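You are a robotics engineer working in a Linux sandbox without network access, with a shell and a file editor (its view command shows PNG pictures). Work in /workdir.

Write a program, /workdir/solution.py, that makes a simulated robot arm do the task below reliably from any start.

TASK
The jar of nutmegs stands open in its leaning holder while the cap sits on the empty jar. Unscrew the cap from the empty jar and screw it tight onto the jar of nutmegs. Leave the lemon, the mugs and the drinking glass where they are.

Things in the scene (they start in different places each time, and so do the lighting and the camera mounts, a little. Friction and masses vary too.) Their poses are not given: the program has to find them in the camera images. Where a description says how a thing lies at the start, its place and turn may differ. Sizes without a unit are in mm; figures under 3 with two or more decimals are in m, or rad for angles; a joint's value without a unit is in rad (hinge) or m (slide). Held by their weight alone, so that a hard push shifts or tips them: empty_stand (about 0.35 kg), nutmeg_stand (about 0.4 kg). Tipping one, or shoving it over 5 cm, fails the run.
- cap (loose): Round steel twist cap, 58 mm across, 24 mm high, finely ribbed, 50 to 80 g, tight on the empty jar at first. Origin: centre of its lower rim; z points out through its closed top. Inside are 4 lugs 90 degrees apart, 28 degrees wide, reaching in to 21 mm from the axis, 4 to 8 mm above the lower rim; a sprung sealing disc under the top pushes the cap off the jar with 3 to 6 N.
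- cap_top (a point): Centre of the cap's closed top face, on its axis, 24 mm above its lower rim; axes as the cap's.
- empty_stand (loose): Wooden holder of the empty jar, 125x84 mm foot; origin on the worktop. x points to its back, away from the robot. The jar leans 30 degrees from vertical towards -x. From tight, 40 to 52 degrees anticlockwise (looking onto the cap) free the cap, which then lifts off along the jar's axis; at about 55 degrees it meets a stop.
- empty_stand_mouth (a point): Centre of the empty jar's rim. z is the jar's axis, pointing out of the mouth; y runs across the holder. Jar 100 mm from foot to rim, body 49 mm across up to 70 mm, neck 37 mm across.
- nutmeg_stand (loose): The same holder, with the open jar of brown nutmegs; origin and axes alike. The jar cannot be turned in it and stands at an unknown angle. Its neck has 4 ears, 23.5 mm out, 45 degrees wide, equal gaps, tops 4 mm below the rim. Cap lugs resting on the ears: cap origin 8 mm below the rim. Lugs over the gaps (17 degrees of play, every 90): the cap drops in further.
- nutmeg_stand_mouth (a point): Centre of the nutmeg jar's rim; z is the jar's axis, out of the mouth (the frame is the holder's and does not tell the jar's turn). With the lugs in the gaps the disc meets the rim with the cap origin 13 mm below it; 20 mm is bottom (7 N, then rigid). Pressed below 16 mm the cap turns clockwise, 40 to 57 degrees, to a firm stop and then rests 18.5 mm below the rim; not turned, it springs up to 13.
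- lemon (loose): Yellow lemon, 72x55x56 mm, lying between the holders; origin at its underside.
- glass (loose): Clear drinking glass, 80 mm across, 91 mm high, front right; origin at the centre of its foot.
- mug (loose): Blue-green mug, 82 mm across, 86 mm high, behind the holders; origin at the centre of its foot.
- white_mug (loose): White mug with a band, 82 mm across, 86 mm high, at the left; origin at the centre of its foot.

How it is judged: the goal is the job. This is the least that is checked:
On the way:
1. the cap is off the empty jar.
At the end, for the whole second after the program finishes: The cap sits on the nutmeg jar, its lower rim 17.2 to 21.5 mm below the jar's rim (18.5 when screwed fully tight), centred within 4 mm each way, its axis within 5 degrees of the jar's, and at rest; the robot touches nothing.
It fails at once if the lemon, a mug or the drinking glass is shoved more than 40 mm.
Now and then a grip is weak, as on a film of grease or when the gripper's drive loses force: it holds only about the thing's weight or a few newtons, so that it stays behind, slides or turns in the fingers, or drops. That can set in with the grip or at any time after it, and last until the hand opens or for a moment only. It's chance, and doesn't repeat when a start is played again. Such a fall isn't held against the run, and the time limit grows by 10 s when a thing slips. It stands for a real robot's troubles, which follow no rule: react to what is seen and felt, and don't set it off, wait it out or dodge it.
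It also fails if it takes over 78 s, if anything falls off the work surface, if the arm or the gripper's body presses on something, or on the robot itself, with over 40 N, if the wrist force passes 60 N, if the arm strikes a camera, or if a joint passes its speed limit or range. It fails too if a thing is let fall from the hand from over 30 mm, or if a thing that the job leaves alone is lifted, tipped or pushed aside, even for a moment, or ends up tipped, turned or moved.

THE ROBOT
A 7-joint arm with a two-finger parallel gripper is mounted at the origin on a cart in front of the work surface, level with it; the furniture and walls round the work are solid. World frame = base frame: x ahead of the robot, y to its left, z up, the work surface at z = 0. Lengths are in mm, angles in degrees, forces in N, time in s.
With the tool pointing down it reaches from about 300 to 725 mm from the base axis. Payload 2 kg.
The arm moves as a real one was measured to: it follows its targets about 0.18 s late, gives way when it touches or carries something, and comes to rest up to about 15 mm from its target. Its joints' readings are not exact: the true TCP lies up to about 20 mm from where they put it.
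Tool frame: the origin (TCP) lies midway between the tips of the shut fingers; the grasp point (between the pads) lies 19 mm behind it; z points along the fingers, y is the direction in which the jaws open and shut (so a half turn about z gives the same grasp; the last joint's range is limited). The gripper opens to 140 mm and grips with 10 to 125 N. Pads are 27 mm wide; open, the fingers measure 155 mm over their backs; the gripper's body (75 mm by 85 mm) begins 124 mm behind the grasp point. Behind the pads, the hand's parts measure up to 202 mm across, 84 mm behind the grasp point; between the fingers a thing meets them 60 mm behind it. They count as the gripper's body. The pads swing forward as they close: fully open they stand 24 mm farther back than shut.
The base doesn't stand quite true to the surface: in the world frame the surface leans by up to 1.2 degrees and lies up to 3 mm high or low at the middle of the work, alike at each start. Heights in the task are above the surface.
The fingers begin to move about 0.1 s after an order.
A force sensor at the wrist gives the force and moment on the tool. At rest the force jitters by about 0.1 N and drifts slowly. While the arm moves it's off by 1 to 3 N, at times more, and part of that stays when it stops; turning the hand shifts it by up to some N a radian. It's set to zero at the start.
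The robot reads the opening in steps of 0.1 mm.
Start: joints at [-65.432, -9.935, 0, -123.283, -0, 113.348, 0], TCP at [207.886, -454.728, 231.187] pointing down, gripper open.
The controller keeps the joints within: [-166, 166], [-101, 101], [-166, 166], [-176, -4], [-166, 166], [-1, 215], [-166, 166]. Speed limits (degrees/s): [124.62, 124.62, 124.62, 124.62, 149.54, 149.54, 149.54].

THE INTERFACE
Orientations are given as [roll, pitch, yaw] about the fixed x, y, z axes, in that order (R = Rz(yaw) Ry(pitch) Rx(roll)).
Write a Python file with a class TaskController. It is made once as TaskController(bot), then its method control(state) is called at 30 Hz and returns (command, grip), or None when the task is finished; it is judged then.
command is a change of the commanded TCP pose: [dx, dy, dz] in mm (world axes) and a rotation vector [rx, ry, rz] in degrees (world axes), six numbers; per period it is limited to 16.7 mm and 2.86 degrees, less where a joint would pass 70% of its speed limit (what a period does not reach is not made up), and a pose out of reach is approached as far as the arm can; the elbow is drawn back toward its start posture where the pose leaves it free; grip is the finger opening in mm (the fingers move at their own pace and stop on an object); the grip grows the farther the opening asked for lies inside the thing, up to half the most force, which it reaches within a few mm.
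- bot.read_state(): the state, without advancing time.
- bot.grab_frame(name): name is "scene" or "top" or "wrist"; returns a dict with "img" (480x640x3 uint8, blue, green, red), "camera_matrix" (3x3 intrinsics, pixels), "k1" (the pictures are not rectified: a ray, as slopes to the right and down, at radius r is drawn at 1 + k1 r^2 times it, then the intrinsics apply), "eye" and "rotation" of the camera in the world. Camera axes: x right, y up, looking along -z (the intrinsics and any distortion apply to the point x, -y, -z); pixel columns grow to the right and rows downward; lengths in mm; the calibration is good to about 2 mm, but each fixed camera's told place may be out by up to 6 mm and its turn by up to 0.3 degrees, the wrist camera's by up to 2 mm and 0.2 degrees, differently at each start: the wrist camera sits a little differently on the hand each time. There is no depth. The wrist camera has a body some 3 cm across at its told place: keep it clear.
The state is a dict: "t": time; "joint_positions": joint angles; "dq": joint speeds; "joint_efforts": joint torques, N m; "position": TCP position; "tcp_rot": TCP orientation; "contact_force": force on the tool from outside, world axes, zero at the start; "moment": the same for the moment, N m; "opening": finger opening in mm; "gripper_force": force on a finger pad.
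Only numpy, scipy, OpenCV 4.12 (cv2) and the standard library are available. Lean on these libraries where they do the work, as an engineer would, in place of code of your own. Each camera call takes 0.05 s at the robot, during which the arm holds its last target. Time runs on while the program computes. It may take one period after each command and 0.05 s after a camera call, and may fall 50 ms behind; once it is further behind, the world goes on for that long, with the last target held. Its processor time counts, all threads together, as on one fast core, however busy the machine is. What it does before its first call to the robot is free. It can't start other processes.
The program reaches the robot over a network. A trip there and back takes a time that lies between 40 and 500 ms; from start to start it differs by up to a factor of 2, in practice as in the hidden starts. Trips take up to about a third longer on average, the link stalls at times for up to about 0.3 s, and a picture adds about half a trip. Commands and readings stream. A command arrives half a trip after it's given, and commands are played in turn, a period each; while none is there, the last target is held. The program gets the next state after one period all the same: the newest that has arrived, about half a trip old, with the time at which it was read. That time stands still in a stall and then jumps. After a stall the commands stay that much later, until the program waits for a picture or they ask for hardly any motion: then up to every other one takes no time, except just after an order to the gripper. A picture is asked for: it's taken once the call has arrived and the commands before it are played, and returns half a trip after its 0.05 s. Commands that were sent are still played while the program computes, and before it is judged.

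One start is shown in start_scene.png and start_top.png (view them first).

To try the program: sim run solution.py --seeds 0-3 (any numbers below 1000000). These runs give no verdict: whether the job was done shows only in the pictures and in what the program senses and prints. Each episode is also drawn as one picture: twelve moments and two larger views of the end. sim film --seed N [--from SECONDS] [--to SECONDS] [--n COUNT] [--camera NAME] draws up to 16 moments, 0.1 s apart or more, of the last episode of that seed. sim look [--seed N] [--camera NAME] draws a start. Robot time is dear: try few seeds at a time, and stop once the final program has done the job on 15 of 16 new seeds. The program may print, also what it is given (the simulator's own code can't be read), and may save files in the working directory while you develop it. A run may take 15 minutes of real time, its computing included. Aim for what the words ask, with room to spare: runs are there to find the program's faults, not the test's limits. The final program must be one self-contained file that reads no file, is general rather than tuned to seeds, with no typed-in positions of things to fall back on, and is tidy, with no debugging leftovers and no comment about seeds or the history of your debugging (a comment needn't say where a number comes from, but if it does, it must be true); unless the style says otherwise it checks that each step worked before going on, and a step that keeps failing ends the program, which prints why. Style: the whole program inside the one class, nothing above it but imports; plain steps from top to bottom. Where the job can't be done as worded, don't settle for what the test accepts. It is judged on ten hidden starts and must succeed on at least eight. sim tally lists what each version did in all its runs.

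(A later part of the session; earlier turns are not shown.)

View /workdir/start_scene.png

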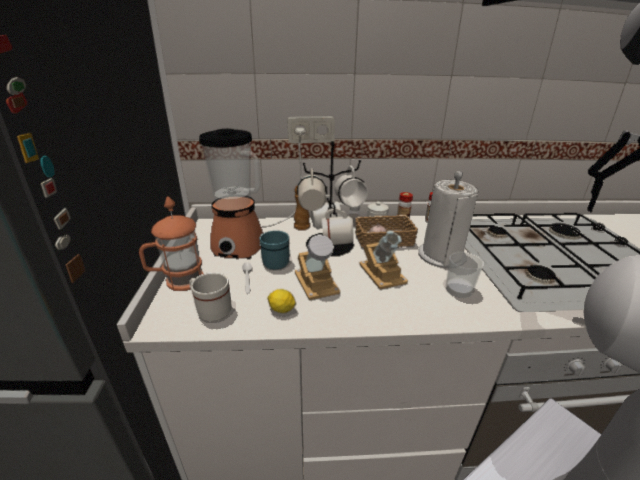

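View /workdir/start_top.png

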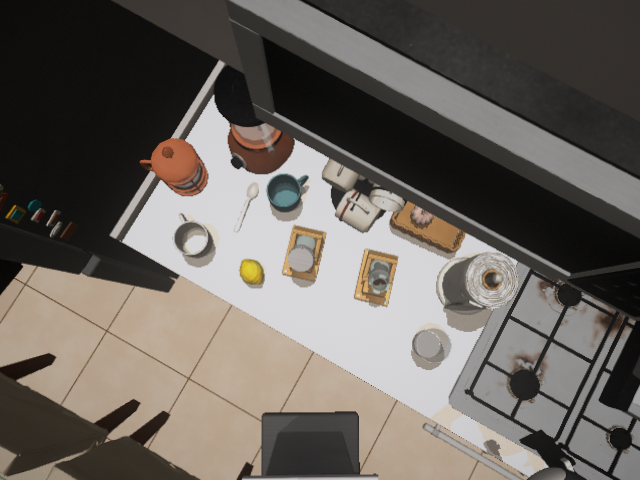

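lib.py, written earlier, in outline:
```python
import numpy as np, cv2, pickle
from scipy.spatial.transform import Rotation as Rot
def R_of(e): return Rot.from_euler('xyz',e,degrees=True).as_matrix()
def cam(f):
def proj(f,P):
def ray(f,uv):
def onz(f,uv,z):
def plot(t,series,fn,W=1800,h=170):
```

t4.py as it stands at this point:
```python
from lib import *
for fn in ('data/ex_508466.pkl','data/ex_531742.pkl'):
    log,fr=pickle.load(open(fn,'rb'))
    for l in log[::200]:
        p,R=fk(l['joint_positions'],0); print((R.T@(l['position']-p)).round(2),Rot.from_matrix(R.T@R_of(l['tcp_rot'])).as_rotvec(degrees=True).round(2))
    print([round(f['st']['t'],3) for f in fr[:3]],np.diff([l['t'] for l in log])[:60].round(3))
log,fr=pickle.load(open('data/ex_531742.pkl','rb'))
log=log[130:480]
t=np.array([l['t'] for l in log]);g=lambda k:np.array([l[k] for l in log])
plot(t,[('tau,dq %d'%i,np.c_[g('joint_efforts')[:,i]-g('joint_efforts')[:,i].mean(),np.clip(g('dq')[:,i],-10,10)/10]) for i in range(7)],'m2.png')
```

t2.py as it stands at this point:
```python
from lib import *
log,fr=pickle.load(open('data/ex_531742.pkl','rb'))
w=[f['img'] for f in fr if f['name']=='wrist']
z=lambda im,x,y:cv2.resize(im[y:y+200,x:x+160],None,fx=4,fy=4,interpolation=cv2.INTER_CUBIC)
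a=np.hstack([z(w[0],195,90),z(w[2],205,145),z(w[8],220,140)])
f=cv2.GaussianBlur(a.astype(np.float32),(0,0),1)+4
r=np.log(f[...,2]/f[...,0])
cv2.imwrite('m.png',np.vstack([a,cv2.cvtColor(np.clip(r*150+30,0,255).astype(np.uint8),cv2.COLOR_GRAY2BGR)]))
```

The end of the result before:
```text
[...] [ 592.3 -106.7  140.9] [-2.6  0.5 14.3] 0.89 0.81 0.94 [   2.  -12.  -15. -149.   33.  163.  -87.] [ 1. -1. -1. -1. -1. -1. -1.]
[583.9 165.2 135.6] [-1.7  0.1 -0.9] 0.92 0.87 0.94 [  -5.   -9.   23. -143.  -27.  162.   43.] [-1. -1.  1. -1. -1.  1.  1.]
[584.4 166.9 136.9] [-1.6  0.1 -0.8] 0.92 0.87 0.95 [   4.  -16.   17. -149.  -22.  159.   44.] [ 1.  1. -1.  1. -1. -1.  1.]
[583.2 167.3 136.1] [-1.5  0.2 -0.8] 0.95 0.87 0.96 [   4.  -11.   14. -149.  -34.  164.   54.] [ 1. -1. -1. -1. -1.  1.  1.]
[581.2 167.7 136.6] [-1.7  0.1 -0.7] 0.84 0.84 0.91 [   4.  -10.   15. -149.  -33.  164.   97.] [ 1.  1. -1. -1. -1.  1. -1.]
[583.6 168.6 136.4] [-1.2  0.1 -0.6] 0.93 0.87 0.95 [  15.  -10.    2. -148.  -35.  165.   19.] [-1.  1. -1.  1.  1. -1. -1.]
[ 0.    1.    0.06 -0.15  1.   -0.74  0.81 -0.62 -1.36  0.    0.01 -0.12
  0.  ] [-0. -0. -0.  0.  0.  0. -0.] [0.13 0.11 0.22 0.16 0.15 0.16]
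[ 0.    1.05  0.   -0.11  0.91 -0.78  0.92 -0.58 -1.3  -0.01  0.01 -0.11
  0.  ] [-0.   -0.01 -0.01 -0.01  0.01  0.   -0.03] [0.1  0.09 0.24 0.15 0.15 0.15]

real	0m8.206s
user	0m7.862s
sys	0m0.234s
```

```bash
cd /workdir; cat > solution.py <<'E'
import cv2
import numpy as np
from scipy.ndimage import gaussian_filter1d
from scipy.optimize import least_squares
from scipy.spatial.transform import Rotation


class TaskController:
    """Moves the twist cap from the empty jar to the jar of nutmegs.

    run() holds the steps. Each step is a generator that sets the wanted hand pose (self.ref)
    and yields once a period; servo() turns that into the command. Poses are 4x4 matrices in
    mm and degrees. A jar's pose is its mouth's, the cap's is its lower rim's, z outward.
    """

    DT = 1 / 30
    OPEN, SHUT = 84, 46           # finger openings round the cap
    CAP_R, CAP_H = 29, 24
    TIGHT = 18.5                  # depth of a tight cap's lower rim below the jar's rim
    MOUTH = (-31, 0, 128.6)       # in the holder's frame
    UNSCREW_SPIN, SCREW_SPIN = -10, 40   # turn of the hand about the jar's axis at the outset

    # The arm: link table (a, d, alpha), and the springs, dampers and friction it moves with (SI).
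    LINKS = ((0, 333, 0), (0, 0, -90), (0, 316, 90), (82.5, 0, 90), (-82.5, 384, -90), (0, 0, 90), (88, 0, 90))
    FLANGE, TCP = 107, 350.9
    JOINT_K, JOINT_D = (40, 30, 50, 25, 35, 25, 10), (4, 6, 5, 5, 3, 2, 1)
    FLANGE_K, FLANGE_D = (400, 400, 400, 15, 15, 15), (37, 37, 37, 2, 2, 2)
    FRICTION = (0.9, 1.2, 0.65, 1.2, 1.0, 0.46, 0.5)

    class Failure(Exception):
        """A step that kept failing."""

    def __init__(self, bot):
        self.bot = bot
        self.state = bot.read_state()
        self.hand = self.pose_of(self.state["position"], self.state["tcp_rot"])
        self.ref, self.last_ref, self.sent = self.hand.copy(), self.hand.copy(), self.hand.copy()
        self.under_way = [np.zeros(6)] * 4    # steps of the reference that the readings can't show yet
        self.lag, self.bias, self.error = np.zeros(6), np.zeros(6), np.zeros(6)
        self.sliding = np.zeros(7)            # direction in which each joint is to slide
        self.press_axis, self.press_force, self.press_speed = None, 0.0, 0.0
        self.zero = np.zeros(6)
        self.wrench = np.zeros(6)
        self.stale = 0
        self.grip = self.OPEN
        self.grasp = self.pose((0, 0, -7), (180, 0, 0))   # the cap in the hand, as aimed for
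        self.held = self.grasp                            # the cap in the hand, as seen
        self.mouth = self.pose(self.MOUTH, (0, -30, 0))
        self.steps = self.run()

    def control(self, state):
        self.stale = self.stale + 1 if state["t"] <= self.state["t"] else 0
        self.state = state
        if self.stale > 1:    # the link has stalled: don't move blind
            return np.zeros(6), self.grip
        self.hand = self.pose_of(state["position"], state["tcp_rot"])
        self.wrench += 0.5 * (np.r_[state["contact_force"], state["moment"]] - self.zero - self.wrench)
        try:
            next(self.steps)
        except StopIteration:
            return None
        return self.servo(), self.grip

    # ------------------------------------------------------------------ the job

    def run(self):
        try:
            self.find_holders()
            yield from self.find_capped_jar()
            yield from self.take_cap_off()
            yield from self.put_cap_on()
            self.say("done: the cap is tight on the jar of nutmegs")
        except self.Failure as failure:
            self.say(f"giving up: {failure}")

    def find_holders(self):
        """Rough poses of both jars from the top camera, the one that looks capped first."""
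        view = self.look("top")
        found = self.match_feet(view, self.pose((600, 0, 0)), (250, 450), range(-45, 46, 3), back=62.5, count=2)
        if found[1][0] < 0.5:
            raise self.Failure("the top camera doesn't show two holders")
        jars = [foot @ self.mouth for _, foot in found]
        self.empty, self.nutmeg = sorted(
            jars, key=lambda jar: self.rectify(view, "colour", jar @ self.pose((0, 0, 5)), (14, 14), 2).std((0, 1)).sum())

    def find_capped_jar(self):
        """Measures the empty jar from close by and checks that the cap is on it."""
        for _ in range(3):
            yield from self.move(self.hand_at(self.empty, (15, 0, 75), self.UNSCREW_SPIN))
            yield from self.settle(6, 0.4)
            jar = self.see_jar(self.look("wrist"), self.empty, capped=True)
            if jar is not None:
                self.empty = jar
                self.cap = jar @ self.pose((0, 0, -self.TIGHT))
                return
            self.empty, self.nutmeg = self.nutmeg, self.empty
        raise self.Failure("neither jar shows the cap")

    def take_cap_off(self):
        for _ in range(4):
            yield from self.grip_cap(self.UNSCREW_SPIN)
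            self.empty = self.through_cap(self.empty)
            if self.holding() and (yield from self.unscrew()) and (yield from self.lift_off(self.empty)):
                self.say("the cap is off the empty jar")
                return
            self.say("the cap didn't come off")
            yield from self.let_go(self.empty)
            self.cap = self.see_cap(self.look("wrist"), self.cap)
            if self.cap is None:
                raise self.Failure("lost sight of the cap")
        raise self.Failure("the cap doesn't come off the empty jar")

    def put_cap_on(self):
        for _ in range(4):
            if self.holding():
                yield from self.line_up()
                yield from self.lower_on()
            else:
                yield from self.grip_cap(self.SCREW_SPIN)
            stopped = yield from self.screw()
            yield from self.let_go(self.nutmeg)
            view = self.look("wrist")
            self.nutmeg = self.see_foot(view, self.nutmeg)
            self.cap = self.see_cap(view, self.nutmeg @ self.pose((0, 0, -14)))
            seat = np.linalg.inv(self.nutmeg) @ self.cap
            self.say(f"cap at {seat[:3, 3].round(1)} mm from the mouth, {self.tilt(seat):.1f} degrees aslant")
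            if stopped and seat[2, 3] < -16:
                return
        raise self.Failure("the cap doesn't tighten")

    # ------------------------------------------------------------------ handling the cap

    def grip_cap(self, spin):
        """Comes down the cap's axis, checks its place once more and closes the fingers."""
        self.grip, self.held = self.OPEN, self.grasp
        yield from self.move(self.hand_at(self.cap, (0, 0, 42), spin), 120)
        yield from self.settle(2, 0.5)
        seen = self.see_cap(self.look("wrist"), self.cap, tilt_doubt=0.1)
        if seen is not None:
            self.cap = seen
        yield from self.move(self.hand_at(self.cap, (0, 0, 0), spin), 60)
        yield from self.settle(0.8, 1.5)
        self.tare()
        self.grip = self.SHUT
        yield from self.wait(0.6)
        self.see_held_cap()

    def unscrew(self):
        """Turns anticlockwise until the sealing disc pushes the cap out. True if it did."""
        jar = self.empty
        start_depth, start = self.depth(jar), self.spin(jar)
        spin, freed = start, False
        while spin < start + 75 and self.holding():
            turned = self.spin(jar) - start
            rise = start_depth - self.depth(jar)
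            if rise > 4 or (turned > 3 and self.torque(jar) < -0.3):
                freed = True
                break
            spin += self.DT * np.interp(spin - start, (0, 6, 28, 36), (6, 24, 24, 15))
            jar = self.ride(jar, spin, np.interp(turned, (12, 28), (4, 0)), 4 if turned > 25 else 0)
            yield
        self.say(f"unscrewed by {self.spin(jar) - start:.0f} degrees, risen {start_depth - self.depth(jar):.1f} mm")
        self.empty = jar
        self.stop_pressing(jar, self.spin(jar) - (6 if self.torque(jar) < -0.3 else -2))
        return freed

    def lift_off(self, jar):
        """Draws the cap off along the jar's axis. False if it catches or stays behind."""
        start = self.ref
        for _ in self.move(self.pose(jar[:3, 2] * (self.depth(jar) + 35)) @ start, 45):
            if self.wrench[:3] @ jar[:3, 2] < -3.5 and self.depth(jar) > 0:
                self.ref = start
                return False
            yield
        yield from self.wait(0.15)
        return self.holding()

    def line_up(self):
        """Brings the cap over the nutmeg jar, first to one side so that it doesn't hide the rim."""
        for _ in range(3):
            yield from self.move(self.hand_at(self.nutmeg, (52, 0, 45), self.SCREW_SPIN))
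            yield from self.settle(4, 0.5)
            jar = self.see_jar(self.look("wrist"), self.nutmeg, capped=False)
            if jar is not None:
                break
        else:
            raise self.Failure("the mouth of the nutmeg jar can't be made out")
        self.nutmeg = jar
        self.see_held_cap()
        yield from self.move(self.hand_at(self.nutmeg, (0, 0, 16), self.SCREW_SPIN), 90)
        yield from self.settle(1.5, 1.0)
        self.nutmeg = self.see_foot(self.look("wrist"), self.nutmeg)
        self.see_held_cap()

    def lower_on(self):
        """Lowers the cap over the neck until the lugs are about to meet the ears."""
        yield from self.move(self.hand_at(self.nutmeg, (0, 0, 5), self.SCREW_SPIN), 25)
        yield from self.settle(0.7, 1.0)
        self.tare()
        yield from self.move(self.hand_at(self.nutmeg, (0, 0, -7), self.SCREW_SPIN), 20)

    def screw(self):
        """Presses and turns clockwise: the lugs drop into the gaps and run to the stop. True if it was felt."""
        jar = self.nutmeg
        spin = self.spin(jar)
        for force in np.linspace(2, 8.5, 24):
            jar = self.ride(jar, spin, force, -5)
            yield
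        self.say(f"pressed on to {self.depth(jar):.1f} mm")
        start, seated, stopped, torques = spin, None, False, [self.torque(jar)] * 20
        while self.holding() and self.depth(jar) < 28 and self.state["joint_positions"][6] < 158:
            if seated is None and self.depth(jar) > 15:
                seated = self.spin(jar)
            turned = 0 if seated is None else seated - spin
            torques.append(self.torque(jar))
            if torques[-1] > np.median(torques[-20:]) + 0.15:
                stopped = True
                break
            if turned > 75 or (seated is None and start - spin > 100):
                break
            spin -= self.DT * np.interp(turned, (25, 38), (22, 7))
            jar = self.ride(jar, spin, 8.5, -5)
            yield
        self.say(f"turned {start - self.spin(jar):.0f} degrees, {turned:.0f} of them seated, to {self.depth(jar):.1f} mm; stop felt: {stopped}")
        self.nutmeg = jar
        spin = self.spin(jar)
        for force in np.linspace(8.5, 2, 12):
            self.ride(jar, spin + 0.5, force, 0)
            yield
        self.stop_pressing(jar, self.spin(jar))
        return stopped

    def let_go(self, jar):
        self.grip = self.OPEN
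        yield from self.wait(0.5)
        self.held = self.grasp
        yield from self.move(self.hand_at(jar, (0, 0, 35), self.spin(jar)), 90)
        yield from self.move(self.hand_at(jar, (0, 0, 45), np.clip(self.spin(jar), -20, 20)), 90, 80)
        yield from self.settle(3, 0.3)

    def ride(self, jar, spin, force, speed):
        """One period with the cap on a jar: sets its turn, presses along the axis and yields sideways."""
        axis = jar[:3, 2]
        side = self.wrench[:3] - axis * (axis @ self.wrench[:3])
        size = np.linalg.norm(side)
        if size > 1.5:
            jar = self.pose(side / size * min(size - 1.5, 3) * 2 * self.DT) @ jar
        self.ref = self.hand_at(jar, (0, 0, -self.depth(jar)), spin)
        self.press_axis, self.press_force, self.press_speed = axis, force, speed
        return jar

    def stop_pressing(self, jar, spin):
        self.press_axis = None
        self.ref = self.hand_at(jar, (0, 0, -self.depth(jar)), spin)
        self.last_ref[:3, 3] = self.ref[:3, 3]

    def through_cap(self, jar):
        """The jar's pose, shifted sideways to put its axis through the held cap."""
        x, y, _ = (np.linalg.inv(jar) @ self.hand @ self.held)[:3, 3]
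        return jar @ self.pose((x, y, 0))

    def hand_at(self, frame, offset, spin):
        """Hand pose that puts the held cap at an offset in the frame, turned by spin about its z."""
        return frame @ self.pose(turn=(0, 0, spin)) @ self.pose(offset) @ np.linalg.inv(self.held)

    def depth(self, jar):
        return -(np.linalg.inv(jar) @ self.hand @ self.held)[2, 3]

    def spin(self, jar):
        cap = np.linalg.inv(jar) @ self.hand @ self.held
        return np.degrees(np.arctan2(cap[1, 0], cap[0, 0]))

    def torque(self, jar):
        return self.wrench[3:] @ jar[:3, 2]

    def holding(self):
        return self.grip == self.SHUT and self.state["opening"] > 54

    def tare(self):
        self.zero = self.zero + self.wrench
        self.wrench = np.zeros(6)

    def say(self, text):
        print(f"{self.state['t']:5.1f} s  {text}")

    # ------------------------------------------------------------------ moving

    def move(self, goal, speed=280, turn_speed=55):
        """Straight, smooth move of the reference; the speeds are peaks."""
        start = self.ref
        way = self.difference(goal, start)
        shift, turn = way[:3] * 1000, np.degrees(way[3:])
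        duration = max(1.57 * np.linalg.norm(shift) / speed, 1.57 * np.linalg.norm(turn) / turn_speed, 0.4)
        for share in 0.5 - 0.5 * np.cos(np.linspace(0, np.pi, int(duration / self.DT) + 1)[1:]):
            self.ref = self.offset(start, share * way)
            yield

    def settle(self, tolerance, timeout):
        """Waits until the hand is within tolerance (mm) of the reference."""
        yield from self.wait(0.15)
        for _ in range(round(timeout / self.DT)):
            if np.linalg.norm(self.ref[:3, 3] - self.hand[:3, 3]) < tolerance:
                return
            yield

    def wait(self, seconds):
        for _ in range(round(seconds / self.DT)):
            yield

    def servo(self):
        """Command that makes the soft, sticky arm follow the reference (works in m and rad).

        The target is set off from the reference by as much as the arm's springs need to overcome
        friction and damping and to exert the pressing force; a PI term takes up the rest.
        """
        step = self.difference(self.ref, self.last_ref)
        self.last_ref = self.ref.copy()
        keep, wrench, creep = np.eye(6), np.zeros(6), np.zeros(6)
        if self.press_axis is not None:
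            keep[:3, :3] -= np.outer(self.press_axis, self.press_axis)
            wrench[:3] = -self.press_force * self.press_axis
            creep[:3] = self.press_speed / 1000 * self.press_axis
        step = keep @ step
        self.under_way.append(step)
        self.lag = 0.45 * (self.lag + self.under_way.pop(0))
        self.error = keep @ (self.difference(self.ref, self.hand) - self.lag - np.sum(self.under_way, 0))
        limit = np.repeat((0.005, 0.02), 3)
        error = np.clip(self.error, -limit, limit)
        if self.press_axis is None and np.linalg.norm(step[:3]) < 0.06 * self.DT:
            self.bias += 1.2 * self.DT * error

        jacobian, flange = self.jacobians(self.state["joint_positions"])
        inverse = np.linalg.pinv(jacobian)
        stiffness = np.diag(self.JOINT_K) + flange.T * self.FLANGE_K @ flange
        damping = np.diag(self.JOINT_D) + flange.T * self.FLANGE_D @ flange
        speeds = inverse @ step / self.DT
        self.sliding += 0.5 * (np.tanh((speeds + inverse @ (4 * error + creep)) / np.radians(0.4)) - self.sliding)
        torques = 0.95 * self.sliding * self.FRICTION + damping @ speeds + jacobian.T @ wrench
        target = self.offset(self.ref, jacobian @ np.linalg.solve(stiffness, torques) + self.bias + 0.3 * error)

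        command = self.difference(target, self.sent)
        command /= max(1, np.linalg.norm(command[:3]) / 0.016, np.linalg.norm(command[3:]) / np.radians(2.8),
                       np.abs(inverse @ command).max() / np.radians(75 * self.DT))
        self.sent = self.offset(self.sent, command)
        return np.r_[command[:3] * 1000, np.degrees(command[3:])]

    def jacobians(self, joints):
        """Jacobians of the TCP and of the flange."""
        frame, axes, origins = np.eye(4), [], []
        for (a, d, alpha), angle in zip(self.LINKS, joints):
            frame = frame @ self.pose((a, 0, 0), (alpha, 0, 0)) @ self.pose((0, 0, d), (0, 0, angle))
            axes.append(frame[:3, 2])
            origins.append(frame[:3, 3])
        axes, origins = np.array(axes), np.array(origins)
        return [np.vstack([np.cross(axes, origins[-1] + length * axes[-1] - origins).T / 1000, axes.T])
                for length in (self.TCP, self.FLANGE)]

    # ------------------------------------------------------------------ seeing

    def look(self, camera):
        """A picture with its camera pose and the channels that the edges are sought in."""
        view = self.bot.grab_frame(camera)
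        image = view["img"].astype(np.float32)
        view["pose"] = self.pose_of(view["eye"], view["rotation"]) @ np.diag((1, -1, -1, 1))
        view["wood"] = np.log((image[..., 2] + 6) / (image[..., 0] + 6))   # shadows hardly change it
        view["colour"] = np.sqrt(image)
        view["glass"] = (view["colour"][..., 0] + view["colour"][..., 1]) / 2
        if camera == "wrist":
            state = self.bot.read_state()
            view["hand"] = self.pose_of(state["position"], state["tcp_rot"])
        self.view = view
        return view

    def see_foot(self, view, jar, reach=16):
        """The jar's pose from its holder's foot alone, which leaves the lean as it was. None if not seen."""
        (score, foot), = self.match_feet(view, jar @ np.linalg.inv(self.mouth), (reach, reach), range(-9, 10, 3), back=20)
        foot, share = self.fit(view, foot, self.foot_edges(view, foot), (6, 3, 2), (30, 30, 30, 0.02, 0.02, 10))
        return foot @ self.mouth if share > 0.5 else None

    def see_jar(self, view, jar, capped):
        """The jar's pose from its holder's foot and its rim or tight cap. None if not seen."""
        jar = self.see_foot(view, jar, 50)
        if jar is None:
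            return None
        channel, sign, radius, height = ("colour", 0, self.CAP_R, self.CAP_H - self.TIGHT) if capped else ("glass", 1, 15.6, 0)
        score, centre = self.match_circle(view, channel, jar @ self.pose((0, 0, height)), radius, 12, (0,))
        if score < 0.6:
            return None
        foot = jar @ np.linalg.inv(self.mouth)
        pivot = self.apply(foot, (-45, 0, 10))
        turn = Rotation.align_vectors([centre - pivot], [self.apply(jar, (0, 0, height)) - pivot])[0]
        foot = self.pose(pivot, turn.as_rotvec(degrees=True)) @ self.pose(-pivot) @ foot
        points, normals = self.circle((0, 0, height), radius, 48)
        ring = (channel, sign, self.apply(self.mouth, points), normals @ self.mouth[:3, :3].T)
        foot, share = self.fit(view, foot, self.foot_edges(view, foot) + [ring], (3, 2), (30, 30, 30, 2, 2, 10))
        return foot @ self.mouth if share > 0.65 else None

    def see_cap(self, view, cap, tilt_doubt=3):
        """The cap's pose from the edges of its top and of its side. None if it isn't near the guess."""
        top = cap @ self.pose((0, 0, self.CAP_H))
        score, centre = self.match_circle(view, "colour", top, self.CAP_R, 20, range(-24, 25, 4))
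        if score < 0.55:
            return None
        top[:3, 3] = centre
        points, normals = self.circle((0, 0, -self.CAP_H), self.CAP_R, 72)
        towards = self.apply(np.linalg.inv(top), view["eye"]) - points
        near = (normals * towards).sum(1) > 0.12 * towards[:, 2]
        edges = [("colour", 0, *self.circle((0, 0, 0), self.CAP_R, 72)), ("colour", 0, points[near], normals[near])]
        top, share = self.fit(view, top, edges, (2, 1.5, 1.5), (30, 30, 30, tilt_doubt, tilt_doubt, 0.01))
        return top @ self.pose((0, 0, -self.CAP_H)) if share > 0.45 else None

    def see_held_cap(self):
        view = self.look("wrist")
        cap = self.see_cap(view, view["hand"] @ self.held)
        if cap is not None:
            self.held = np.linalg.inv(view["hand"]) @ cap
            self.say(f"held {self.held[:3, 3].round(1)} {self.held[:2, 2].round(3) * 57}")

    def foot_edges(self, view, foot):
        """Outline of the front of a holder's foot and its two front screws: (channel, sign, points, normals)."""
        eye = self.apply(np.linalg.inv(foot), view["eye"])
        edges = [("wood", -1, np.linspace((-60.7, -36, 1), (-60.7, 36, 1), 20), np.tile((-1.0, 0, 0), (20, 1)))]
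        for side in (1, -1):
            height = 1 if side * eye[1] > 42 else 8.4
            edges.append(("wood", -1, np.linspace((-56, 42 * side, height), (-10, 42 * side, height), 14),
                          np.tile((0.0, side, 0), (14, 1))))
            edges.append(("wood", 1, *self.circle((-53.5, 33.2 * side, 12.6), 4.2, 12)))
        return edges

    def match_feet(self, view, around, reach, yaws, back, count=1):
        """Best (score, pose) matches of a holder's outline, up to x = back, within reach of a pose."""
        wood = self.rectify(view, "wood", around @ self.pose((0, 0, 8)), np.add(reach, 90), 2)
        wood = np.clip((wood - 0.5) / 0.3, 0, 1)
        x, y = np.mgrid[-90:91:2, -90:91:2]
        scores = []
        for yaw in np.radians(yaws):
            along, across = x * np.cos(yaw) + y * np.sin(yaw), y * np.cos(yaw) - x * np.sin(yaw)
            outside = np.maximum(abs(along) - 62.5, abs(across) - 42)
            inner, outer = (outside < 0) & (outside > -11) & (along < back), (outside > 1) & (outside < 12) & (along < back + 12)
            scores.append(cv2.matchTemplate(wood, np.float32(inner / inner.sum() - outer / outer.sum()), cv2.TM_CCORR))
        scores, found = np.array(scores), []
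        for _ in range(count):
            k, i, j = np.unravel_index(scores.argmax(), scores.shape)
            found.append((scores[k, i, j], around @ self.pose((2 * i - reach[0], 2 * j - reach[1], 0), (0, 0, yaws[k]))))
            scores[:, max(i - 40, 0):i + 40, max(j - 40, 0):j + 40] = 0
        return found

    def match_circle(self, view, channel, plane, radius, reach, heights):
        """Best (score, centre) of a circle parallel to the plane, at one of the heights above it."""
        border = int(radius * 1.3) + 3
        image = self.rectify(view, channel, plane, (reach + border,) * 2, 1)
        eye = self.apply(np.linalg.inv(plane), view["eye"])
        size, best = 2 * reach + 1, (-1, None)
        for height in heights:
            scale = eye[2] / (eye[2] - height)
            score = np.zeros((size, size), np.float32)
            for normal in self.circle((0, 0, 0), 1, 32)[1][:, :2]:
                (i, j), (k, m) = (np.rint(border + normal * (radius * scale + d)).astype(int) for d in (1, -1))
                step = image[i:i + size, j:j + size] - image[k:k + size, m:m + size]
                score += np.tanh((np.linalg.norm(step, axis=2) if step.ndim == 3 else step) / 1.5) / 32
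            i, j = np.unravel_index(score.argmax(), score.shape)
            if score[i, j] > best[0]:
                best = score[i, j], self.apply(plane, eye + ((i - reach, j - reach, 0) - eye) / scale)
        return best

    def fit(self, view, start, edges, widths, doubt):
        """Pose that lays the model edges on the picture's, and the share of edge points that agree."""
        points = np.vstack([edge[2] for edge in edges])
        change = np.zeros(6)

        def misses(x):
            seen = self.project(view, self.apply(start @ self.pose(x[:3], x[3:]), points))
            return np.r_[((seen - pixels) * across).sum(1), 0.5 * x / doubt]

        for width in widths:
            pose = start @ self.pose(change[:3], change[3:])
            found = [self.find_edge(view, pose, *edge, width) for edge in edges]
            pixels, across = (np.vstack(part) for part in zip(*found))
            change = least_squares(misses, change, loss="soft_l1", f_scale=width / 8, max_nfev=12).x
        agree = (abs(misses(change)[:-6]) < 0.8) & across.any(1)
        return start @ self.pose(change[:3], change[3:]), agree.mean()

    def find_edge(self, view, pose, channel, sign, points, normals, width):
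        """Pixels of the steepest edge within width (mm) of each point, and unit vectors across it (0: none)."""
        points, normals = self.apply(pose, points), normals @ pose[:3, :3].T
        offsets = np.arange(-width, width + 0.01, 0.25)
        profiles = self.sample(view, channel, points[:, None] + normals[:, None] * offsets[:, None])
        slopes = 4 * gaussian_filter1d(profiles, 2, axis=1, order=1, mode="nearest")
        slopes = slopes * sign if sign else np.linalg.norm(slopes, axis=2)
        peak = slopes.argmax(1)
        inner = np.clip(peak, 1, len(offsets) - 2)
        before, at, after = (slopes[np.arange(len(peak)), inner + k] for k in (-1, 0, 1))
        good = (peak == inner) & (at > (0.12 if channel == "wood" else 0.25))
        shift = good * (offsets[inner] + 0.125 * (before - after) / np.minimum(before - 2 * at + after, -1e-9))
        pixels = self.project(view, points + normals * shift[:, None])
        along = self.project(view, points + np.cross(normals, pose[:3, 2])) - self.project(view, points)
        across = along[:, ::-1] * (1, -1) / np.linalg.norm(along, axis=1, keepdims=True)
        return pixels, across * good[:, None]

    def rectify(self, view, channel, plane, reach, pitch):
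        """The picture laid on a pose's xy plane: rows along x, columns along y."""
        x, y = np.mgrid[-reach[0]:reach[0] + 1:pitch, -reach[1]:reach[1] + 1:pitch]
        return self.sample(view, channel, self.apply(plane, np.dstack([x, y, 0 * x])))

    def sample(self, view, channel, points):
        pixels = self.project(view, points).astype(np.float32)
        return cv2.remap(view[channel], pixels, None, cv2.INTER_LINEAR, borderMode=cv2.BORDER_REPLICATE)

    @staticmethod
    def project(view, points):
        local = (points - view["pose"][:3, 3]) @ view["pose"][:3, :3]
        slopes = local[..., :2] / local[..., 2:]
        slopes = slopes * (1 + view["k1"] * (slopes ** 2).sum(-1, keepdims=True))
        return slopes * np.diag(view["camera_matrix"])[:2] + view["camera_matrix"][:2, 2]

    # ------------------------------------------------------------------ geometry

    @staticmethod
    def pose(position=(0, 0, 0), turn=(0, 0, 0)):
        """Pose from a position and a rotation vector in degrees."""
        pose = np.eye(4)
        pose[:3, :3], pose[:3, 3] = cv2.Rodrigues(np.radians(np.asarray(turn, float)))[0], position
        return pose

    @classmethod
    def pose_of(cls, position, roll_pitch_yaw):
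        return cls.pose(position, Rotation.from_euler("xyz", roll_pitch_yaw, degrees=True).as_rotvec(degrees=True))

    @staticmethod
    def difference(a, b):
        """Shift (m) and rotation vector (rad), in world axes, that take pose b to pose a."""
        return np.r_[(a[:3, 3] - b[:3, 3]) / 1000, Rotation.from_matrix(a[:3, :3] @ b[:3, :3].T).as_rotvec()]

    @classmethod
    def offset(cls, pose, change):
        """The pose moved by a difference()."""
        return cls.pose(pose[:3, 3] + 1000 * change[:3], np.degrees(change[3:])) @ cls.pose(-pose[:3, 3]) @ pose

    @staticmethod
    def apply(pose, points):
        return np.asarray(points) @ pose[:3, :3].T + pose[:3, 3]

    @staticmethod
    def tilt(pose):
        return np.degrees(np.arccos(np.clip(pose[2, 2], -1, 1)))

    @staticmethod
    def circle(centre, radius, count):
        """Points of a circle about z and their outward normals."""
        angles = np.arange(count) * 2 * np.pi / count
        normals = np.c_[np.cos(angles), np.sin(angles), np.zeros(count)]
        return centre + radius * normals, normals
E
cat > wrap.txt <<'E'

import pickle, traceback
_B=TaskController
class TaskController(_B):
    def __init__(s,bot):
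        s.L=[];s.V=[];s.FIT=[];super().__init__(bot)
    def look(s,c):
        v=super().look(c);s.V.append({k:v[k] for k in v if k not in('wood','colour','glass')});s.V[-1].update(name=c,t=s.state['t']);return v
    def fit(s,view,start,edges,*a,**k):
        r=super().fit(view,start,edges,*a,**k);s.FIT.append((len(s.V)-1,s.apply(r[0],np.vstack([e[2] for e in edges])),r[1],r[0]));return r
    def control(s,st):
        try: r=super().control(st)
        except Exception: print(traceback.format_exc());r=None
        s.L.append(dict(st,ref=s.ref.copy(),hand=s.hand.copy(),err=s.error.copy(),w=s.wrench.copy(),bias=s.bias.copy(),held=s.held.copy(),empty=getattr(s,'empty',np.eye(4)),nut=getattr(s,'nutmeg',np.eye(4)),pf=s.press_force if s.press_axis is not None else 0,sent=s.sent.copy()))
        if r is None or (st['t']>77 and not hasattr(s,'dumped')):
            s.dumped=1;n='data/r_%d.pkl'%int(s.V[0]['eye'][0]*1000);print(n);pickle.dump((s.L,s.V,s.FIT),open(n,'wb'))
        return r
E
cat > dev.sh <<'E'
cat solution.py wrap.txt > dev.py; sim run dev.py --seeds $1
E
cat > off.py <<'E'
import pickle,numpy as np,time,cv2
from solution import TaskController as C
class Bot:
    def __init__(s,f): s.f=f
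    def grab_frame(s,c): return dict(s.f)
    def read_state(s): return s.f.get('st',dict(position=np.zeros(3),tcp_rot=np.zeros(3),t=0))
def mk(f): c=C(Bot(f));return c
if __name__=='__main__':
  for fn in ('data/ex_508466.pkl','data/ex_531742.pkl'):
    log,fr=pickle.load(open(fn,'rb'));c=mk(fr[0]);t=time.time();c.find_holders();print(time.time()-t,c.empty[:3,3],c.nutmeg[:3,3])
    w=[f for f in fr if f['name']=='wrist']
    if '508' in fn: w=w[1:13]
    for i,f in enumerate(w):
        c.bot.f=f;v=c.look('wrist');g=(c.nutmeg,c.empty)[i//6];t=time.time();j=c.see_jar(v,g,i>5);t1=time.time()-t
        print(i,None if j is None else (j[:3,3].round(1),j[:3,2].round(3)),c.see_jar(v,g,i<=5) is not None,round(t1,2),end=' ')
        if j is not None:
            t=time.time();k=c.see_cap(v,j@c.pose((0,0,-18.5)));print(None if k is None else (np.linalg.inv(j)@k)[:3,2:].T.round(3).tolist(),round(time.time()-t,2),end='')
        print()
E
export OMP_NUM_THREADS=1; python3 off.py
```

```text
0.24124360084533691 [647.68009081  46.60883594 128.6       ] [ 503.16982124 -230.75961764  128.6       ]
0 (array([ 517.2, -239.7,  138.5]), array([-0.482,  0.088,  0.872])) True 0.06 [[0.023, 0.21, 0.977], [-14.511, 2.489, -46.597]] 0.06
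1 (array([ 518.2, -235.6,  139.9]), array([-0.489,  0.082,  0.868])) False 0.06 None 0.06
2 (array([ 519.1, -235.5,  139.7]), array([-0.485,  0.088,  0.87 ])) True 0.06 None 0.06
3 (array([ 518.7, -236.1,  139.6]), array([-0.491,  0.078,  0.868])) False 0.06 None 0.06
4 (array([ 518.6, -237.4,  139.2]), array([-0.487,  0.082,  0.869])) False 0.06 
Traceback (most recent call last):
  File "/workdir/off.py", line 17, in <module>
    t=time.time();k=c.see_cap(v,j@c.pose((0,0,-18.5)));print(None if k is None else (np.linalg.inv(j)@k)[:3,2:].T.round(3).tolist(),round(time.time()-t,2),end='')
                    ~~~~~~~~~^^^^^^^^^^^^^^^^^^^^^^^^^
  File "/workdir/solution.py", line 409, in see_cap
    top, share = self.fit(view, top, edges, (2, 1.5, 1.5), (30, 30, 30, tilt_doubt, tilt_doubt, 0.01))
                 ~~~~~~~~^^^^^^^^^^^^^^^^^^^^^^^^^^^^^^^^^^^^^^^^^^^^^^^^^^^^^^^^^^^^^^^^^^^^^^^^^^^^^
  File "/workdir/solution.py", line 477, in fit
    found = [self.find_edge(view, pose, *edge, width) for edge in edges]
             ~~~~~~~~~~~~~~^^^^^^^^^^^^^^^^^^^^^^^^^^
  File "/workdir/solution.py", line 487, in find_edge
    profiles = self.sample(view, channel, points[:, None] + normals[:, None] * offsets[:, None])
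  File "/workdir/solution.py", line 507, in sample
    return cv2.remap(view[channel], pixels, None, cv2.INTER_LINEAR, borderMode=cv2.BORDER_REPLICATE)
           ~~~~~~~~~^^^^^^^^^^^^^^^^^^^^^^^^^^^^^^^^^^^^^^^^^^^^^^^^^^^^^^^^^^^^^^^^^^^^^^^^^^^^^^^^
cv2.error: OpenCV(4.12.0) /io/opencv/modules/imgproc/src/imgwarp.cpp:1703: error: (-215:Assertion failed) !_map1.empty() in function 'remap'
```

```bash
cd /workdir; python3 - <<'E'
s=open('solution.py').read()
old=s[s.index("            for normal in self.circle((0, 0, 0), 1, 32)"):s.index("            i, j = np.unravel_index(score.argmax(), score.shape)\n            if score[i, j] > best")]
new='''            for ring, weight in ((radius, 1), (radius - 7, -1)) if image.ndim == 3 else ((radius, 1),):
                for normal in normals:
                    (i, j), (k, m) = (np.rint(border + normal * (ring * scale + d)).astype(int) for d in (1, -1))
                    step = image[i:i + size, j:j + size] - image[k:k + size, m:m + size]
                    score += weight * np.tanh((np.linalg.norm(step, axis=2) if step.ndim == 3 else step) / 1.5) / len(normals)
'''
s=s.replace(old,new)
s=s.replace("        size, best = 2 * reach + 1, (-1, None)\n","        size, best, normals = 2 * reach + 1, (-1, None), self.circle((0, 0, 0), 1, 32)[1][:, :2]\n")
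s=s.replace('''at one of the heights above it."""''','''at one of the heights above it.

        In colour, any edge counts and the inside must be plain; in one channel, the outside must be brighter.
        """''')
s=s.replace("        if score < 0.6:\n","        if score < 0.45:\n").replace("        if score < 0.55:\n","        if score < 0.45:\n")
s=s.replace('''        edges = [("colour", 0, *self.circle((0, 0, 0), self.CAP_R, 72)), ("colour", 0, points[near], normals[near])]
''','''        edges = [("colour", 0, *self.circle((0, 0, 0), self.CAP_R, 72))]
        if near.any():
            edges.append(("colour", 0, points[near], normals[near]))
''')
s=s.replace('''        if camera == "wrist":
            state = self.bot.read_state()
            view["hand"] = self.pose_of(state["position"], state["tcp_rot"])
        self.view = view
''','')
s=s.replace('''        cap = self.see_cap(view, view["hand"] @ self.held)
''','''        hand = view["pose"] @ self.hand_in_camera
        cap = self.see_cap(view, hand @ self.held)
''').replace('np.linalg.inv(view["hand"]) @ cap','np.linalg.inv(hand) @ cap')
s=s.replace('''            self.find_holders()
''','''            self.find_holders()
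            self.hand_in_camera = np.linalg.inv(self.look("wrist")["pose"]) @ self.hand
''')
open('solution.py','w').write(s)
E
export OMP_NUM_THREADS=1; python3 off.py
```

```text
0.22832822799682617 [647.68009081  46.60883594 128.6       ] [ 503.16982124 -230.75961764  128.6       ]
0 (array([ 517.2, -239.7,  138.5]), array([-0.482,  0.088,  0.872])) False 0.07 None 0.06
1 (array([ 518.2, -235.6,  139.9]), array([-0.489,  0.082,  0.868])) False 0.06 None 0.1
2 (array([ 519.1, -235.5,  139.7]), array([-0.485,  0.088,  0.87 ])) False 0.06 [[0.04, 0.019, 0.999], [0.282, 12.761, -27.57]] 0.09
3 (array([ 518.7, -236.1,  139.6]), array([-0.491,  0.078,  0.868])) False 0.06 None 0.06
4 (array([ 518.6, -237.4,  139.2]), array([-0.487,  0.082,  0.869])) False 0.06 None 0.06
5 (array([ 517.7, -238.6,  139.6]), array([-0.486,  0.086,  0.87 ])) False 0.06 None 0.06
6 (array([665.5,  46. , 139. ]), array([-0.463,  0.214,  0.86 ])) False 0.06 [[-0.036, 0.005, 0.999], [-5.36, 0.253, -3.737]] 0.09
7 (array([664. ,  47.8, 137.5]), array([-0.465,  0.208,  0.861])) False 0.07 [[-0.032, -0.003, 0.999], [1.12, 0.191, -19.101]] 0.08
8 (array([665.2,  48.2, 138.2]), array([-0.462,  0.21 ,  0.862])) False 0.06 [[-0.036, -0.011, 0.999], [1.015, -0.061, -19.561]] 0.1
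9 (array([664.5,  47.9, 137.6]), array([-0.466,  0.202,  0.861])) False 0.06 [[-0.033, -0.0, 0.999], [1.424, 0.193, -20.236]] 0.09
10 (array([663.7,  44.9, 136.2]), array([-0.463,  0.206,  0.862])) False 0.06 [[0.001, -0.033, 0.999], [-0.049, 0.619, -18.123]] 0.1
11 (array([665.9,  46.7, 139.1]), array([-0.466,  0.205,  0.861])) False 0.07 [[-0.033, -0.006, 0.999], [1.006, 0.155, -19.25]] 0.09
0.20493173599243164 [563.04248442 171.62241464 128.6       ] [573.67742438 -96.44526242 128.6       ]
0 (array([ 592.7, -110. ,  140.6]), array([-0.484, -0.075,  0.872])) False 0.07 None 0.06
1 (array([ 592.4, -108.9,  140.5]), array([-0.483, -0.075,  0.872])) False 0.07 None 0.06
2 (array([ 591.9, -107.8,  140.5]), array([-0.486, -0.077,  0.871])) False 0.08 None 0.07
3 (array([ 591.9, -108.7,  139. ]), array([-0.48 , -0.07 ,  0.874])) False 0.07 None 0.06
4 (array([ 592.6, -106.6,  140.7]), array([-0.486, -0.083,  0.87 ])) False 0.07 None 0.06
5 (array([ 599.2, -110.9,  138.5]), array([-0.481, -0.081,  0.873])) False 0.07 None 0.06
6 (array([583.4, 165.3, 135.9]), array([-0.5  ,  0.034,  0.866])) False 0.07 [[0.008, -0.011, 1.0], [0.029, 0.108, -19.011]] 0.08
7 (array([584.1, 166.9, 137.1]), array([-0.5  ,  0.032,  0.866])) False 0.07 [[-0.024, -0.006, 1.0], [1.338, -0.068, -20.64]] 0.1
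8 (array([583.1, 167.3, 136.2]), array([-0.498,  0.03 ,  0.867])) False 0.07 [[-0.027, -0.007, 1.0], [1.494, -0.02, -20.678]] 0.08
9 (array([582. , 167. , 135.5]), array([-0.496,  0.034,  0.868])) False 0.07 [[-0.028, -0.003, 1.0], [1.102, -0.631, -20.393]] 0.08
10 (array([583.5, 168.6, 136.5]), array([-0.499,  0.024,  0.867])) False 0.06 [[-0.026, -0.006, 1.0], [1.416, 0.564, -20.711]] 0.09
11 (array([584.5, 158.2, 130.1]), array([-0.494,  0.03 ,  0.869])) False 0.07 [[0.025, -0.036, 0.999], [-0.507, 0.722, -19.067]] 0.09
```

```bash
cd /workdir; python3 - <<'E'
s=open('solution.py').read()
s=s.replace("    CAP_R, CAP_H = 29, 24\n","    CAP_R, RIB_R, CAP_H = 28.85, 29.5, 24    # radius of the cap's top and over its ribs, as they are seen\n")
s=s.replace("self.circle((0, 0, -self.CAP_H), self.CAP_R, 72)","self.circle((0, 0, -self.CAP_H), self.RIB_R, 72)")
open('solution.py','w').write(s)
E
cat > pl.py <<'E'
from lib import *
import sys
L,V,FIT=pickle.load(open(sys.argv[1],'rb'))
lo,hi=(float(sys.argv[2]),float(sys.argv[3])) if len(sys.argv)>2 else (0,99)
L=[l for l in L if lo<=l['t']<=hi];t=np.array([l['t'] for l in L]);inv=np.linalg.inv
J=[min((l['empty'],l['nut']),key=lambda j:np.linalg.norm(j[:3,3]-l['hand'][:3,3])) for l in L]
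C=np.array([inv(j)@l['hand']@l['held'] for j,l in zip(J,L)])
plot(t,[('cap xy in jar',np.clip(C[:,:2,3],-5,5)),('cap z',np.clip(C[:,2,3],-30,20)),('spin',np.degrees(np.arctan2(C[:,1,0],C[:,0,0]))),('tilt',np.clip(C[:,:2,2]*57,-3,3)),
('F jar, press',[np.r_[l['w'][:3]@j[:3,:3],l['pf']] for j,l in zip(J,L)]),('Mz',[l['w'][3:]@j[:3,2] for j,l in zip(J,L)]),('err',np.clip([l['err'][:3]@j[:3,:3]*1e3 for j,l in zip(J,L)],-6,6)),('open,gf',[[l['opening'],l['gripper_force']] for l in L])],'p.png',h=180)
ims=[]
for i,v in enumerate(V):
    if v['name']!='wrist' or not lo<=v['t']<=hi or i<2: continue
    z=2;o=np.array([170,80]);im=cv2.warpAffine(v['img'],np.array([[z,0,-o[0]*z],[0,z,-o[1]*z]],float),(520,700),flags=cv2.INTER_CUBIC);y=40
    fits=[f for f in FIT if f[0]==i]
    for k,(_,P,sh,T) in enumerate(fits):
        for p in proj(v,P): cv2.circle(im,tuple(((p-o)*z).round().astype(int)),1,[(0,255,0),(0,0,255),(255,0,0)][k%3],-1)
        cv2.putText(im,'%.2f'%sh,(5,y),0,.6,(255,0,255),2);y+=20
    cv2.putText(im,'%.1f'%v['t'],(5,20),0,.6,(0,255,255),2);ims.append(im)
while len(ims)%4: ims.append(ims[0]*0)
cv2.imwrite('v.png',np.vstack([np.hstack(ims[i:i+4]) for i in range(0,len(ims),4)]))
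E
sh dev.sh 5
```

```text
seed 5: ran (43.73 s, 0.17 s of it while the program computed)
  peaks (forces smoothed over 0.04 s; joint_speed as a share of its limit): {'wrist_N': 8.32, 'joint_speed': 0.57}
  printed:
      8.3 s  held [-1.6 -0.4 -5.7] [-0.741 -0.171]
     11.0 s  unscrewed by 45 degrees, risen 4.1 mm
     12.9 s  the cap is off the empty jar
     14.7 s  held [-1.4 -0.4 -5.5] [-0.741 -0.   ]
     16.7 s  held [-1.8 -0.4 -5.9] [-0.342 -0.285]
     20.0 s  pressed on to 10.7 mm
     29.7 s  turned 123 degrees, 75 of them seated, to 23.3 mm; stop felt: False
     32.9 s  cap at [  0.5   0.8 -19.2] mm from the mouth, 2.6 degrees aslant
     37.9 s  held [-1.9 -0.6 -4.6] [-0.171  0.456]
     39.1 s  pressed on to 22.5 mm
     39.8 s  turned 12 degrees, 15 of them seated, to 25.0 mm; stop felt: True
     42.2 s  cap at [  1.8  -1.4 -20. ] mm from the mouth, 2.6 degrees aslant
     42.2 s  done: the cap is tight on the jar of nutmegs
    data/r_508466.pkl
seed 5 drawn, picture: /workdir/pics/film_4_5.png
1 run
```

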